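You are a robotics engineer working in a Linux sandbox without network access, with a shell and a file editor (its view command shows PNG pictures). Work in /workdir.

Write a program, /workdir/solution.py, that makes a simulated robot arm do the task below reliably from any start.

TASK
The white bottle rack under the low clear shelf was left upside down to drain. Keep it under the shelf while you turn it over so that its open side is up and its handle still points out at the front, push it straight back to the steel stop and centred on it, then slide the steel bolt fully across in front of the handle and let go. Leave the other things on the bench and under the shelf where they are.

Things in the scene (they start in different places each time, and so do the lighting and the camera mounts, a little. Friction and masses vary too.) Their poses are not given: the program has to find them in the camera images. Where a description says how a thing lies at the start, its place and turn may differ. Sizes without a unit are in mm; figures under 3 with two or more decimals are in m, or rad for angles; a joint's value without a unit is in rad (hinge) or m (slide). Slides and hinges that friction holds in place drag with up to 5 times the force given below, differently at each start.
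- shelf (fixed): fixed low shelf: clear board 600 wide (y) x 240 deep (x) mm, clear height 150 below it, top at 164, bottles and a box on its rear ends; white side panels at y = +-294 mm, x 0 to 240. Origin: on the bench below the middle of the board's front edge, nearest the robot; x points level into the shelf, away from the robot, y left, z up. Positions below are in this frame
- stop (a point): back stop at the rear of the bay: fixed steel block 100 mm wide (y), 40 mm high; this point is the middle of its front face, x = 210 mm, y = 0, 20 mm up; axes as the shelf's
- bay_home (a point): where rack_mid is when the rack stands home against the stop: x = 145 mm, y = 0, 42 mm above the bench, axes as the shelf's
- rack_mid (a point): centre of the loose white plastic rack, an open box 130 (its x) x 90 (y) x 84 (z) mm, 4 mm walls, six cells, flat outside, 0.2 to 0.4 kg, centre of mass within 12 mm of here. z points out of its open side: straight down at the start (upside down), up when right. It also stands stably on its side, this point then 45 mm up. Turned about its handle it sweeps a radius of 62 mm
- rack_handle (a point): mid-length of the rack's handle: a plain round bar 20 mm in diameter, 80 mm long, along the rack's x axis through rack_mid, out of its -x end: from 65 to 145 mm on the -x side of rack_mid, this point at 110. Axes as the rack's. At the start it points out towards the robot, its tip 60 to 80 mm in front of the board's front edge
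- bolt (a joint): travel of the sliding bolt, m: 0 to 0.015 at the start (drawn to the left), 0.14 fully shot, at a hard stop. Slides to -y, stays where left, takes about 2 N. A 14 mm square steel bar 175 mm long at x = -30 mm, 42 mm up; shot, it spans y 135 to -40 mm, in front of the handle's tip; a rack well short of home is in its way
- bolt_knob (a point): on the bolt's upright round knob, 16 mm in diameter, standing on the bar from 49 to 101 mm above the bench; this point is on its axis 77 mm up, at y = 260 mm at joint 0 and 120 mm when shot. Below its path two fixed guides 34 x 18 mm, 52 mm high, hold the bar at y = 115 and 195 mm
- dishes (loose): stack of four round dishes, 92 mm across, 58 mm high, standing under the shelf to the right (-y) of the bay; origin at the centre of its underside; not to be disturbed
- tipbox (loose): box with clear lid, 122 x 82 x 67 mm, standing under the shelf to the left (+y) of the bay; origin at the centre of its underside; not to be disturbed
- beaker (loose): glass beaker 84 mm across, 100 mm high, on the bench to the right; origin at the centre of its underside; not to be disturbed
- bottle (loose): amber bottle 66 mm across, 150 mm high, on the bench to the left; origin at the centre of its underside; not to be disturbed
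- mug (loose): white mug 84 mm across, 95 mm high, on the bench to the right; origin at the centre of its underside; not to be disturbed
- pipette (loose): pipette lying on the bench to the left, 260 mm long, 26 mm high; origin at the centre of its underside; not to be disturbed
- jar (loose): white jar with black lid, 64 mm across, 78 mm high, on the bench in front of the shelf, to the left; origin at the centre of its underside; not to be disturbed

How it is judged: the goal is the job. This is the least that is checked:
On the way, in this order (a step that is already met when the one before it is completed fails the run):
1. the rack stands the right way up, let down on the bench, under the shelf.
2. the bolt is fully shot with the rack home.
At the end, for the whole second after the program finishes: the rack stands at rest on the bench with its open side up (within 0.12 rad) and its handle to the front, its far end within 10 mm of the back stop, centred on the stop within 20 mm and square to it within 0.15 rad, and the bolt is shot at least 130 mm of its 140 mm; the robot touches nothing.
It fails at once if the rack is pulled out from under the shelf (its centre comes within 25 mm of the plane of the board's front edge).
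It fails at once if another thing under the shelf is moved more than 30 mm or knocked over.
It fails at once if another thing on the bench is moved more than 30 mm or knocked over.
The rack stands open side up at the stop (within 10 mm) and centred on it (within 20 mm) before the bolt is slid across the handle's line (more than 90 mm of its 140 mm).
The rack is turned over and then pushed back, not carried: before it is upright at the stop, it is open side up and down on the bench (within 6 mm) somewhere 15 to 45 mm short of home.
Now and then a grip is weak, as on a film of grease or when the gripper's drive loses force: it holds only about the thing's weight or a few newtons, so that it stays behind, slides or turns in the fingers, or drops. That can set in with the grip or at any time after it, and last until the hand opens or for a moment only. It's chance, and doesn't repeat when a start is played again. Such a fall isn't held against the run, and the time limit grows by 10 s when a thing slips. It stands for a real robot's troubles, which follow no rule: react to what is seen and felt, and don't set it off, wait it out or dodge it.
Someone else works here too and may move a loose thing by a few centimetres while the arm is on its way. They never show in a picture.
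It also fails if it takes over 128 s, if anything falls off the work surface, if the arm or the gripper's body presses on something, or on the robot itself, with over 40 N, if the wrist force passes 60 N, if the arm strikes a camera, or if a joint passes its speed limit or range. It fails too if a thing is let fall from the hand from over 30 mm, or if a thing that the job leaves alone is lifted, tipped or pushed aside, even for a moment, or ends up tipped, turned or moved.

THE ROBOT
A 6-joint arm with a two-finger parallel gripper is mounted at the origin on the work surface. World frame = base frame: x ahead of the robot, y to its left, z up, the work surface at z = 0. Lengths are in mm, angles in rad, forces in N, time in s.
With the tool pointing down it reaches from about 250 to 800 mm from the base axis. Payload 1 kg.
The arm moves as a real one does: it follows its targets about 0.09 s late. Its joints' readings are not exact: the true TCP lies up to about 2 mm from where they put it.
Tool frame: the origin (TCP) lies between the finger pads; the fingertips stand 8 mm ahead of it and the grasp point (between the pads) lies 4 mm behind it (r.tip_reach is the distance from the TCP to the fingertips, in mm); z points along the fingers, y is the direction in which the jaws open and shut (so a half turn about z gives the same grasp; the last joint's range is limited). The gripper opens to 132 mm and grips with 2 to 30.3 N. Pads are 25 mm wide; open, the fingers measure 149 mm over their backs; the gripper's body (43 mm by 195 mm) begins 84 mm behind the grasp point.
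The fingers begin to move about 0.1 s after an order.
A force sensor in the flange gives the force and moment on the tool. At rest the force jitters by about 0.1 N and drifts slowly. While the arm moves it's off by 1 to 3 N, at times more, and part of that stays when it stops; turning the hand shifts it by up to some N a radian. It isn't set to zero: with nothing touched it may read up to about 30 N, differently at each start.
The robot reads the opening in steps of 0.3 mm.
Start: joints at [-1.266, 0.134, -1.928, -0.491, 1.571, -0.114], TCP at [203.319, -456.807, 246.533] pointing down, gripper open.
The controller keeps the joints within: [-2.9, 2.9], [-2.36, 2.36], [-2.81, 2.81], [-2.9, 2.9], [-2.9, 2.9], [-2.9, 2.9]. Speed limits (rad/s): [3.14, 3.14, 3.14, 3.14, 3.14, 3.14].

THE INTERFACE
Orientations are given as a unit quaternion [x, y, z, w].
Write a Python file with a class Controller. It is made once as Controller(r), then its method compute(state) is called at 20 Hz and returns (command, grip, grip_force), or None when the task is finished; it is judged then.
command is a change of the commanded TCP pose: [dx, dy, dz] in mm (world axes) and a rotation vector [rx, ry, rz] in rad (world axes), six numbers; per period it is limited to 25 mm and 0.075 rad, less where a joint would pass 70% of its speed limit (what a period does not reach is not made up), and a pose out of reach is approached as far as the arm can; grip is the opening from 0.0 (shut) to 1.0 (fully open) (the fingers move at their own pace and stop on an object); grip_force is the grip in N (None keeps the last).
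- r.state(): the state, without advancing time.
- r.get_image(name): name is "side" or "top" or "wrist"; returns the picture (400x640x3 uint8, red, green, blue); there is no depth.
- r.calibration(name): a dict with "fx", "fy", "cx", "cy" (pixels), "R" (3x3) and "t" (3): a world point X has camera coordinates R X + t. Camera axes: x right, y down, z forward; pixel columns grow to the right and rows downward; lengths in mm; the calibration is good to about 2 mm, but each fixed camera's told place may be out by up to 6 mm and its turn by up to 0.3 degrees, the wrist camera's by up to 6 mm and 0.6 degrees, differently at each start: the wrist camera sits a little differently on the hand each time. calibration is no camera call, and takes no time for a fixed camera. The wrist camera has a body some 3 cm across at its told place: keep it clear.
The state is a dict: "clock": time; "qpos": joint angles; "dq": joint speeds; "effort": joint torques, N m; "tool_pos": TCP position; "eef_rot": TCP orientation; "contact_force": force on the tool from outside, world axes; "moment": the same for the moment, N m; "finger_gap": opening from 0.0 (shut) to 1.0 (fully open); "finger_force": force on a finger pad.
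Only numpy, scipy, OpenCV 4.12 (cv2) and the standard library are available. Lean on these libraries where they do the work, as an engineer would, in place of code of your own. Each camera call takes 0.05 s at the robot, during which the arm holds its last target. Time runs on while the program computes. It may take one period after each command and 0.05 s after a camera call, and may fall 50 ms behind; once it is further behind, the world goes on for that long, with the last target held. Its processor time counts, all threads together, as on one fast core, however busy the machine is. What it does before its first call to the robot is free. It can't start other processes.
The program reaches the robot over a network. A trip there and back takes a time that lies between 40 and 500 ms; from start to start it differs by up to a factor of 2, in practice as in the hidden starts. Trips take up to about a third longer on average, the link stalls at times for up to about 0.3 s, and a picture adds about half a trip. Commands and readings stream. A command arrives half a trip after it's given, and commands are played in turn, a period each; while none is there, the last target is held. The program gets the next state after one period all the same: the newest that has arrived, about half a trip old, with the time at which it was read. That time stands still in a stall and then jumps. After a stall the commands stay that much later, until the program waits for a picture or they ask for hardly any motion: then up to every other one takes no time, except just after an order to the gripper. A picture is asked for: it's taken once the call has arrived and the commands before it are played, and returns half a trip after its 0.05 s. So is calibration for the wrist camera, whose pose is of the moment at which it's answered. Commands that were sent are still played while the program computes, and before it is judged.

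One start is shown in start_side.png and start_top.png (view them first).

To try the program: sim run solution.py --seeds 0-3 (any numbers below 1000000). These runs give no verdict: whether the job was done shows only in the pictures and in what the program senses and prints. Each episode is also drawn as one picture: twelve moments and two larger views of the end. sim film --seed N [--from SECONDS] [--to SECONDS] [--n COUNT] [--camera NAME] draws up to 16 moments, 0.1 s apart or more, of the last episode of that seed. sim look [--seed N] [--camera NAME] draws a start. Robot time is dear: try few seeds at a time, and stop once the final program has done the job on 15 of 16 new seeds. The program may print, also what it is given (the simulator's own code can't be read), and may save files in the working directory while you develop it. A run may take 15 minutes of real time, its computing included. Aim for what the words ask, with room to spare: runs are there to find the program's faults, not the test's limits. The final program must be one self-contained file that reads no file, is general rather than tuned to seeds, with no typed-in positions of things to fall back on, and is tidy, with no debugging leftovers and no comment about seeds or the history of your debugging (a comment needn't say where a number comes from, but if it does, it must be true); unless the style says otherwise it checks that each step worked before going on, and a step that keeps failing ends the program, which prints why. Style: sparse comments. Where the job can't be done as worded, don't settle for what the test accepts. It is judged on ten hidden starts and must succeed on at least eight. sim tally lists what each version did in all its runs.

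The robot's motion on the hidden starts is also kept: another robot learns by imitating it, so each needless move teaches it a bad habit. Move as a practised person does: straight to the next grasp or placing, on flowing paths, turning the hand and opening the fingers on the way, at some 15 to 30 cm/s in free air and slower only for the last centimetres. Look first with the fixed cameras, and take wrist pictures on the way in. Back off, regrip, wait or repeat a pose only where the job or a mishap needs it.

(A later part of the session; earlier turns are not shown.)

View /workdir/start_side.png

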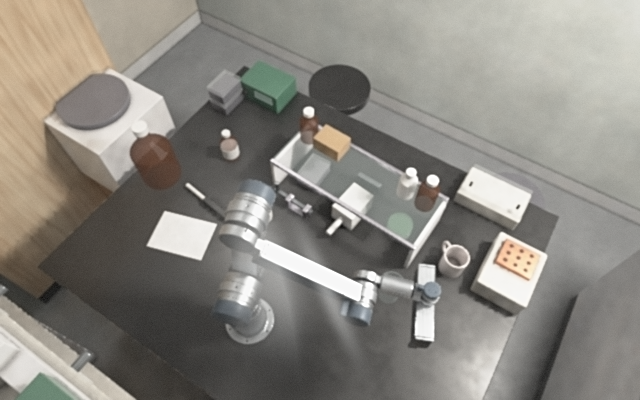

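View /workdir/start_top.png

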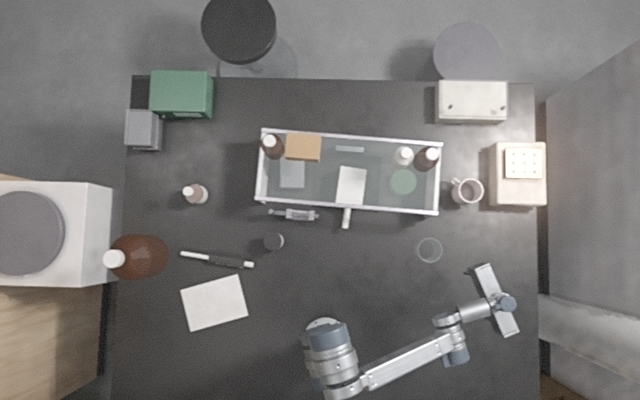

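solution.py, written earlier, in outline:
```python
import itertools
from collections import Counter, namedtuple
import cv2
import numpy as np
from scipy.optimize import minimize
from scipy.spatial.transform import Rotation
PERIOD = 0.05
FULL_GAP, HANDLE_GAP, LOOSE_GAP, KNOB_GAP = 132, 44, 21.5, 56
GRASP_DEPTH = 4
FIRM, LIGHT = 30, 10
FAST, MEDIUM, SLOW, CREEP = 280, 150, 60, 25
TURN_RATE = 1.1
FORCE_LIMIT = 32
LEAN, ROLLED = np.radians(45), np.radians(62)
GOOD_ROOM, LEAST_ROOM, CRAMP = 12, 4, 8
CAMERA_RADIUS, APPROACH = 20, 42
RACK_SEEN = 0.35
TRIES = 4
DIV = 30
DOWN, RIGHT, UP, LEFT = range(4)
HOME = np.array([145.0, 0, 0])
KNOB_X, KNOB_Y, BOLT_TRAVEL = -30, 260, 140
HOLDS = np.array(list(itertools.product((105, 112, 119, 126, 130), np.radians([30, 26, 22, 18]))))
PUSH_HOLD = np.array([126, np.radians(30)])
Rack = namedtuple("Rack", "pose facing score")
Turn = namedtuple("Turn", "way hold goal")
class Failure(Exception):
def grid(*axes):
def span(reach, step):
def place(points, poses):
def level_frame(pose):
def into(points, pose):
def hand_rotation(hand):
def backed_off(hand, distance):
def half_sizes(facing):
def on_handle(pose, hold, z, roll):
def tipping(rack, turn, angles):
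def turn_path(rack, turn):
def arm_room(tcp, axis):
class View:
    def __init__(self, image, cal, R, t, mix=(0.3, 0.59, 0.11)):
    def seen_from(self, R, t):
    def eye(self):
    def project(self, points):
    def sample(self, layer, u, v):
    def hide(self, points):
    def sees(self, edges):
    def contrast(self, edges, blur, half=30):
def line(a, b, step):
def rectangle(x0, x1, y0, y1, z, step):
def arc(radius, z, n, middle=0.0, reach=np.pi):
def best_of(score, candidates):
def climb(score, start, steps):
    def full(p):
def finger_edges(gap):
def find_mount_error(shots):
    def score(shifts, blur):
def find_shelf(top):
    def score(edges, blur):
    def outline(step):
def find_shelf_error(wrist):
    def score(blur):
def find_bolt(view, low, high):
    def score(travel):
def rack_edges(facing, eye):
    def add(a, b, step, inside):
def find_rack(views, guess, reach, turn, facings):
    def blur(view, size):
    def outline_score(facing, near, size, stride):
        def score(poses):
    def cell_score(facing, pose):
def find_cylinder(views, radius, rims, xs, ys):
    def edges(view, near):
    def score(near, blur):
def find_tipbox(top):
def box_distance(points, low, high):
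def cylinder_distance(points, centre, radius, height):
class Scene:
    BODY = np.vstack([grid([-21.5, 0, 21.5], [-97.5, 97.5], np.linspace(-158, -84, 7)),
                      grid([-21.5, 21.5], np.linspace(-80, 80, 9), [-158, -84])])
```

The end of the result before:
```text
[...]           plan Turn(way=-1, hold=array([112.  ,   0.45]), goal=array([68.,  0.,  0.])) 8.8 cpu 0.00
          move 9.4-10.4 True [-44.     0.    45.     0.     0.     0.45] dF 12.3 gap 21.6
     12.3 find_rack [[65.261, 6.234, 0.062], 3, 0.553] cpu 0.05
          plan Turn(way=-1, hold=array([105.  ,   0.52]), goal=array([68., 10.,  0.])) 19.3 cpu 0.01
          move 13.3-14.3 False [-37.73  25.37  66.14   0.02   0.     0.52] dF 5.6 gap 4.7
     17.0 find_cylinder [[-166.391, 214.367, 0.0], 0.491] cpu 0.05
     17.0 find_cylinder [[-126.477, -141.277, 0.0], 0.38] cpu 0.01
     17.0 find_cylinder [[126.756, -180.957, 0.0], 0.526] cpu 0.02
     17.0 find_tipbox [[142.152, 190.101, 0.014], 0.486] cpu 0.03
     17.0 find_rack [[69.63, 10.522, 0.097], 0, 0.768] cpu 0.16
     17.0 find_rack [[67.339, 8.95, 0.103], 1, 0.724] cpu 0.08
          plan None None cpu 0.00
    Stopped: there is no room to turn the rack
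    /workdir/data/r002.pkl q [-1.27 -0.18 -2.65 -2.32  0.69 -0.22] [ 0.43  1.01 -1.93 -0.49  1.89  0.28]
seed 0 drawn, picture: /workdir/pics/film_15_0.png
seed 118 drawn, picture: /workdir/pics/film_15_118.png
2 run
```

```bash
cd /workdir; python3 show.py 8 3 2
cat > tr.py <<'E'
import pickle,numpy as np,sys
np.set_printoptions(precision=1,suppress=True,linewidth=200)
from solution import *
R=pickle.load(open('data/r%03d.pkl'%int(sys.argv[1]),'rb'))
c=Controller.__new__(Controller);c.shelf=R['shelf']
for t,g,f,s in R['log'][::2]:
  if float(sys.argv[2])<s['clock']<float(sys.argv[3]):
    c.state=s;m=c.measured();print('%.2f'%s['clock'],t[:3],'%.2f'%t[4],'|',m[:3],'%.2f'%m[4],round(g),f,'%.1f %.1f'%(s['finger_gap']*132,s['finger_force']),s['contact_force'])
E
python3 tr.py 3 29.8 33.2;echo; python3 tr.py 3 21 23.5; echo; python3 tr.py 2 9 11.3; echo;python3 tr.py 2 12.8 15
```

View /workdir/v.png

```text
29.82 [-60.1   1.9  42. ] 0.00 | [-49.8  -1.8  53.4] 0.01 0 30 42.9 17.8 [ 17.3 -11.6  48.8]
29.88 [-60.1   1.9  42. ] 0.00 | [-50.2  -1.8  52.5] 0.01 0 30 35.7 15.4 [18.8 -7.6 43.2]
29.95 [-60.1   1.9  42. ] 0.00 | [-50.5  -0.4  52.1] 0.02 0 30 19.7 22.4 [18.2  1.8 45.4]
30.12 [-60.1   1.9  42. ] 0.00 | [-50.6   0.3  52.2] 0.02 0 30 19.1 45.1 [18.8 -0.4 42.7]
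30.22 [-59.8   1.9  42.1] 0.00 | [-50.6   0.3  52.2] 0.02 0 30 19.1 45.0 [19.5 -0.6 43. ]
30.32 [-58.    1.5  42.4] 0.00 | [-50.6   0.3  52.2] 0.02 0 30 19.1 45.0 [19.1 -0.3 42.7]
30.42 [-53.6   0.8  43.1] 0.00 | [-50.6   0.3  52.2] 0.02 0 30 19.1 45.0 [19.  -0.5 43.2]
30.52 [-46.6   0.2  43.7] 0.00 | [-50.6   0.3  52.2] 0.02 0 10 19.1 45.0 [19.2 -0.4 42.8]
30.61 [-38.2   0.   44. ] 0.00 | [-50.6   0.5  52.2] 0.01 0 10 19.1 46.2 [19.8 -1.4 45. ]
30.71 [-29.3   0.   44. ] 0.00 | [-50.3   1.9  52.5] 0.01 0 10 19.1 43.6 [16.9 -1.4 38.5]
30.83 [-20.3   0.   44. ] 0.00 | [-47.4   2.   51.6] 0.01 0 10 19.4 19.1 [ 3.   3.4 39.8]
30.93 [-11.3   0.   44. ] 0.00 | [-43.2   1.7  50.6] 0.01 0 10 19.4 15.8 [-2.1  4.8 34.3]
31.02 [-2.3  0.  44. ] 0.00 | [-36.9   1.2  49.4] 0.01 0 10 19.4 17.7 [-4.4  4.6 35.6]
31.13 [ 5.9  0.  44. ] 0.00 | [-27.1   0.7  47.6] 0.00 0 10 19.4 17.3 [-2.8  2.7 32.5]
31.22 [12.2  0.  44. ] 0.00 | [-20.3   0.5  46.2] 0.00 0 10 19.4 14.5 [-3.6  3.1 27.2]
31.31 [16.1  0.  44. ] 0.00 | [-13.1   0.5  44.8] 0.00 0 10 19.7 11.3 [-4.2  3.7 23.1]
31.41 [10.8  0.1 44. ] -0.00 | [-5.1  0.4 43.4] -0.00 0 10 19.7 10.0 [-3.8  5.1 20. ]
31.53 [-2.6  0.3 43.9] -0.00 | [ 5.   0.5 43.4] -0.00 0 10 19.7 10.0 [-3.4  4.6 20.9]
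31.62 [-9.2  0.4 43.9] -0.00 | [10.6  0.5 43.5] -0.00 0 10 19.7 10.0 [-4.1  4.3 20.5]
31.71 [-9.2  0.4 43.9] -0.00 | [14.   0.5 43.4] -0.00 0 10 19.7 10.0 [-3.8  4.7 19.9]
31.77 [-9.2  0.4 43.9] -0.00 | [14.5  0.4 43.7] 0.00 0 10 19.7 10.0 [ 5.3  4.4 13.6]
31.85 [-9.2  0.4 43.9] -0.00 | [10.  -0.3 45.4] 0.00 0 10 19.7 10.0 [ 5.6  3.2 12.5]
31.95 [-9.2  0.4 43.9] -0.00 | [-3.3 -0.9 45.7] 0.00 0 10 19.7 10.0 [ 4.1  3.6 13.1]
32.07 [-9.2  0.4 43.9] -0.00 | [-7.9 -0.6 45.6] 0.00 0 10 19.7 10.0 [ 4.6  2.7 13.8]
32.23 [-9.2  0.4 43.9] -0.00 | [-8.  -0.6 45.5] 0.00 44 10 19.7 10.0 [ 3.6  2.9 14.3]
32.32 [-9.2  0.4 43.9] -0.00 | [-8.2 -0.5 45.3] -0.00 44 10 19.7 10.0 [ 3.8  2.1 14.2]
32.39 [-9.2  0.4 43.9] -0.00 | [-8.2 -0.4 45.2] -0.00 44 10 19.7 10.0 [ 3.9  2.3 14.3]
32.52 [-9.2  0.4 43.9] -0.00 | [-8.4 -0.2 45.1] -0.00 44 10 19.7 10.0 [ 4.3  1.7 14.4]
33.06 [-9.6  0.4 44.6] -0.00 | [-9.1  0.1 44.7] -0.00 56 10 43.9 0.0 [ 3.   3.6 13.1]

21.06 [-43.6 -17.8  66.1] 0.05 | [-40.3 -10.1  58.5] 0.54 0 30 19.4 30.0 [ 2.2  3.  11.9]
21.10 [-43.7 -20.4  66. ] -0.06 | [-40.4 -10.9  60.1] 0.49 0 30 19.4 30.0 [ 3.3  2.7 10.5]
21.28 [-43.9 -22.9  64.9] -0.16 | [-40.8 -15.   65.2] 0.29 0 30 19.4 30.0 [ 3.   3.9 11.3]
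21.35 [-43.9 -24.8  62.9] -0.25 | [-41.1 -16.7  66.2] 0.22 0 30 19.4 30.0 [ 3.4  4.4 11.3]
21.48 [-44.  -25.8  60.8] -0.29 | [-43.7 -20.7  66.3] 0.08 0 30 19.4 30.0 [ 3.   4.  10.6]
21.57 [-44.  -26.   59.7] -0.30 | [-44.  -23.3  66.3] -0.03 0 30 19.4 30.0 [ 2.6  4.1 10.8]
21.59 [-44.  -26.   59.5] -0.30 | [-43.9 -23.7  66.3] -0.05 0 30 19.4 30.0 [ 2.7  3.6 10.1]
21.76 [-44.  -25.8  59.4] -0.29 | [-44.  -26.6  64.6] -0.21 22 30 19.4 30.0 [ 2.9  3.6 11.8]
21.88 [-44.  -24.3  58.8] -0.28 | [-44.1 -27.3  62.7] -0.27 22 30 19.4 30.0 [ 3.5  5.  10.4]
21.98 [-44.  -21.1  57.6] -0.24 | [-43.6 -27.7  62.7] -0.28 22 30 19.4 30.0 [ 2.8  4.7 11.2]
22.06 [-44.  -16.7  55.8] -0.20 | [-43.3 -27.9  62.7] -0.29 22 30 19.4 30.0 [ 2.6  3.8 10.6]
22.17 [-44.  -12.3  53.6] -0.15 | [-43.1 -27.3  61.9] -0.29 22 30 19.4 30.0 [ 2.9  4.2 11. ]
22.27 [-44.  -8.  51.] -0.10 | [-43.2 -26.9  61.2] -0.29 22 30 21.3 0.3 [ 2.2  3.7 12.8]
22.37 [-44.   -4.2  48.3] -0.05 | [-43.5 -23.6  60.6] -0.27 22 30 21.6 0.0 [ 2.4  3.9 13.6]
22.49 [-44.   -1.4  46.1] -0.02 | [-43.2 -17.8  59.5] -0.23 22 30 21.6 0.9 [ 2.6  2.1 15.2]
22.57 [-44.   -0.2  45.2] -0.00 | [-42.8 -14.2  58.1] -0.19 22 30 21.6 0.5 [ 2.2  2.4 14.3]
22.68 [-44.  -0.  45.] -0.00 | [-42.4  -9.3  55.7] -0.14 22 30 21.6 0.5 [ 2.6  3.  14.4]
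22.78 [-44.  -0.  45.] 0.00 | [-42.2  -4.8  52.9] -0.09 44 30 21.6 0.5 [ 2.1  2.  14.8]
22.88 [-44.  -0.  45.] 0.02 | [-42.4  -1.7  50. ] -0.04 44 30 21.6 0.8 [ 2.4  2.4 14.9]
22.99 [-44.  -0.  45.] 0.07 | [-42.3  -0.3  48.1] -0.02 44 30 21.6 4.6 [-1.1 -1.  19.6]
23.08 [-44.  -0.  45.] 0.17 | [-42.2   0.   47.4] -0.00 44 30 21.6 5.1 [-1.4 -1.3 20.6]
23.18 [-44.  -0.  45.] 0.28 | [-42.1   0.3  47.5] -0.00 44 30 21.6 5.5 [-0.2 -0.5 19.3]
23.26 [-44.  -0.  45.] 0.39 | [-42.5   1.5  47.2] 0.01 44 30 24.5 0.2 [ 3.1  3.8 13.9]
23.35 [-44.  -0.  45.] 0.50 | [-42.6   2.3  47.5] 0.02 44 30 39.5 0.4 [ 3.4  3.6 12.9]
23.49 [-44.  -0.  45.] 0.60 | [-43.2   2.9  47.5] 0.11 44 30 43.9 0.2 [ 2.3  3.8 13. ]

9.03 [-43.1  25.4  64. ] 0.21 | [-36.8  21.6  62.9] -0.30 0 30 19.4 30.0 [  2.4  10.1 -30.4]
9.12 [-43.7  25.9  61.8] 0.27 | [-37.7  22.6  64.5] -0.20 0 30 19.4 30.0 [  2.8  11.2 -29.6]
9.23 [-44.   26.   60.1] 0.29 | [-38.4  23.8  67. ] -0.08 0 30 19.4 30.0 [  2.4  12.3 -31.5]
9.34 [-44.   26.   59.5] 0.30 | [-39.1  23.3  67.7] 0.01 0 30 19.4 30.0 [  3.2  12.1 -31.3]
9.43 [-44.   26.   59.4] 0.30 | [-39.7  25.6  68.1] 0.10 22 30 19.4 30.0 [  2.7  13.5 -29.9]
9.48 [-44.   25.3  59.2] 0.29 | [-40.3  25.6  67.4] 0.14 22 30 19.4 30.0 [  2.8  12.8 -29.8]
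9.58 [-44.   22.9  58.3] 0.26 | [-41.1  24.6  65.1] 0.23 22 30 19.4 30.0 [  2.4  12.4 -28.6]
9.74 [-44.   19.   56.8] 0.22 | [-41.5  23.5  62.3] 0.29 22 30 19.4 30.0 [ -2.7   9.6 -20.7]
9.84 [-44.   14.5  54.7] 0.17 | [-41.6  23.6  62. ] 0.29 22 30 19.4 30.0 [ -1.9   8.1 -19.8]
9.93 [-44.   10.1  52.3] 0.12 | [-41.8  24.5  62.1] 0.30 22 30 21.0 0.3 [  2.1  13.5 -26.9]
10.04 [-44.    6.   49.6] 0.07 | [-42.   21.9  60.1] 0.28 22 30 21.6 7.1 [  2.3  13.8 -28.5]
10.14 [-44.    2.6  47.1] 0.03 | [-42.8  19.4  57.7] 0.25 22 30 21.6 1.1 [  2.8  15.9 -25.9]
10.25 [-44.    0.7  45.5] 0.01 | [-43.3  15.5  55.6] 0.20 22 30 21.6 0.8 [  1.7  15.6 -24.9]
10.34 [-44.   0.  45.] 0.00 | [-44.   11.5  53.4] 0.16 22 30 21.6 0.7 [  2.6  14.8 -26.2]
10.44 [-44.   0.  45.] 0.00 | [-45.1   7.1  50.8] 0.11 22 30 21.6 0.6 [  2.4  15.9 -26.2]
10.47 [-44.   0.  45.] -0.01 | [-45.3   6.1  50.3] 0.09 44 30 21.6 0.6 [  3.3  15.6 -26.3]
10.57 [-44.   0.  45.] -0.04 | [-44.8   2.9  49.3] 0.05 44 30 21.6 0.8 [  2.2  14.8 -26.3]
10.72 [-44.   0.  45.] -0.12 | [-44.4  -0.1  47.1] 0.01 44 30 21.6 0.7 [  2.2  14.8 -26.4]
10.85 [-44.   0.  45.] -0.22 | [-44.1  -0.7  46.3] 0.00 44 30 21.6 0.7 [  1.8  15.2 -26.6]
10.94 [-44.   0.  45.] -0.33 | [-44.1  -1.7  45.7] -0.01 44 30 31.3 0.0 [  2.8  13.1 -27.9]
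11.04 [-44.   0.  45.] -0.44 | [-44.7  -2.3  43.9] -0.04 44 30 42.3 0.0 [  2.8  12.8 -27.4]
11.12 [-44.   0.  45.] -0.55 | [-45.4  -3.2  42.4] -0.09 44 30 43.6 0.0 [  2.2  12.4 -27.9]
11.21 [-44.   0.  45.] -0.66 | [-45.4  -2.9  42.4] -0.16 44 30 43.9 0.0 [  2.2  13.5 -28.6]

12.89 [-39.5  -0.3  45. ] -0.79 | [-40.3   1.1  49.5] -0.78 0 30 43.9 0.0 [  2.    9.5 -29.3]
12.97 [-39.5  -0.3  45. ] -0.79 | [-40.3   1.1  46.2] -0.79 0 30 43.9 0.0 [  2.6   9.1 -29.4]
13.07 [-39.5  -0.3  45. ] -0.79 | [-41.8   0.3  42.1] -0.79 0 30 40.1 0.0 [  2.5   9.6 -30.4]
13.17 [-39.5  -0.3  45. ] -0.79 | [-41.    0.2  43.7] -0.79 0 30 21.6 4.9 [ -3.4   4.4 -23.1]
13.27 [-39.5  -0.3  45. ] -0.79 | [-40.5  -0.1  44.4] -0.79 0 30 19.4 30.0 [ -1.7   9.6 -28.8]
13.39 [-39.5  -0.3  45.3] -0.79 | [-40.1  -0.2  44.6] -0.79 0 30 19.7 19.9 [  1.5   9.6 -30.9]
13.50 [-39.5  -0.2  47.1] -0.78 | [-39.9  -0.4  45. ] -0.79 0 30 19.7 17.5 [  0.7  10.2 -31.3]
13.57 [-39.5   0.6  50.8] -0.76 | [-39.8  -0.5  45.1] -0.79 0 30 19.7 17.4 [  0.8  10.  -31.6]
13.68 [-39.3   2.6  55.1] -0.70 | [-39.7  -0.5  45.3] -0.79 0 30 19.7 17.4 [  0.6  10.4 -31.4]
13.73 [-39.1   5.7  58.8] -0.60 | [-39.6  -0.5  45.5] -0.78 0 30 19.7 17.4 [  1.1  10.4 -31.5]
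13.83 [-38.9   9.3  61.7] -0.49 | [-39.1  -0.3  46.6] -0.78 0 30 19.7 17.4 [  0.7  10.  -32.4]
13.99 [-38.6  12.9  63.9] -0.38 | [-37.7   1.6  51.6] -0.76 0 30 19.7 17.4 [  2.5  10.  -31.7]
14.07 [-38.4  16.4  65.5] -0.27 | [-37.8   2.9  54.8] -0.72 0 30 19.7 17.4 [  3.   10.4 -31.7]
14.17 [-38.1  20.   66.3] -0.16 | [-37.8   5.3  58.4] -0.64 0 30 19.4 17.4 [  2.7  10.8 -31.3]
14.27 [-37.9  23.6  66.4] -0.05 | [-37.4   8.4  62.1] -0.54 0 30 18.8 17.0 [  1.9  10.3 -30.3]
14.38 [-37.7  25.4  66.1] 0.00 | [-36.6  12.3  66.1] -0.41 44 30 1.6 0.3 [  2.6  10.1 -29. ]
14.48 [-37.7  25.4  66.1] 0.00 | [-36.4  15.7  67.7] -0.30 44 30 0.3 0.0 [  2.1  11.8 -28.8]
14.58 [-37.7  25.4  66.1] 0.00 | [-36.1  19.1  68.7] -0.19 44 30 0.3 0.0 [  3.1  12.2 -29.9]
14.70 [-38.1  25.4  66.8] 0.00 | [-34.9  23.3  71.2] -0.06 44 30 0.3 0.0 [  2.6  12.8 -28.5]
14.80 [-40.5  25.3  70.9] 0.00 | [-34.4  22.7  71.1] -0.01 44 30 2.2 0.0 [  2.6  12.1 -28.3]
14.89 [-45.6  25.2  79.8] 0.00 | [-34.8  23.8  70.5] 0.00 44 30 19.1 0.0 [  2.7  12.6 -27.9]
14.96 [-52.7  25.1  92.1] 0.00 | [-35.3  24.2  70. ] 0.00 44 30 34.5 0.9 [  2.6  15.1 -26.3]
```

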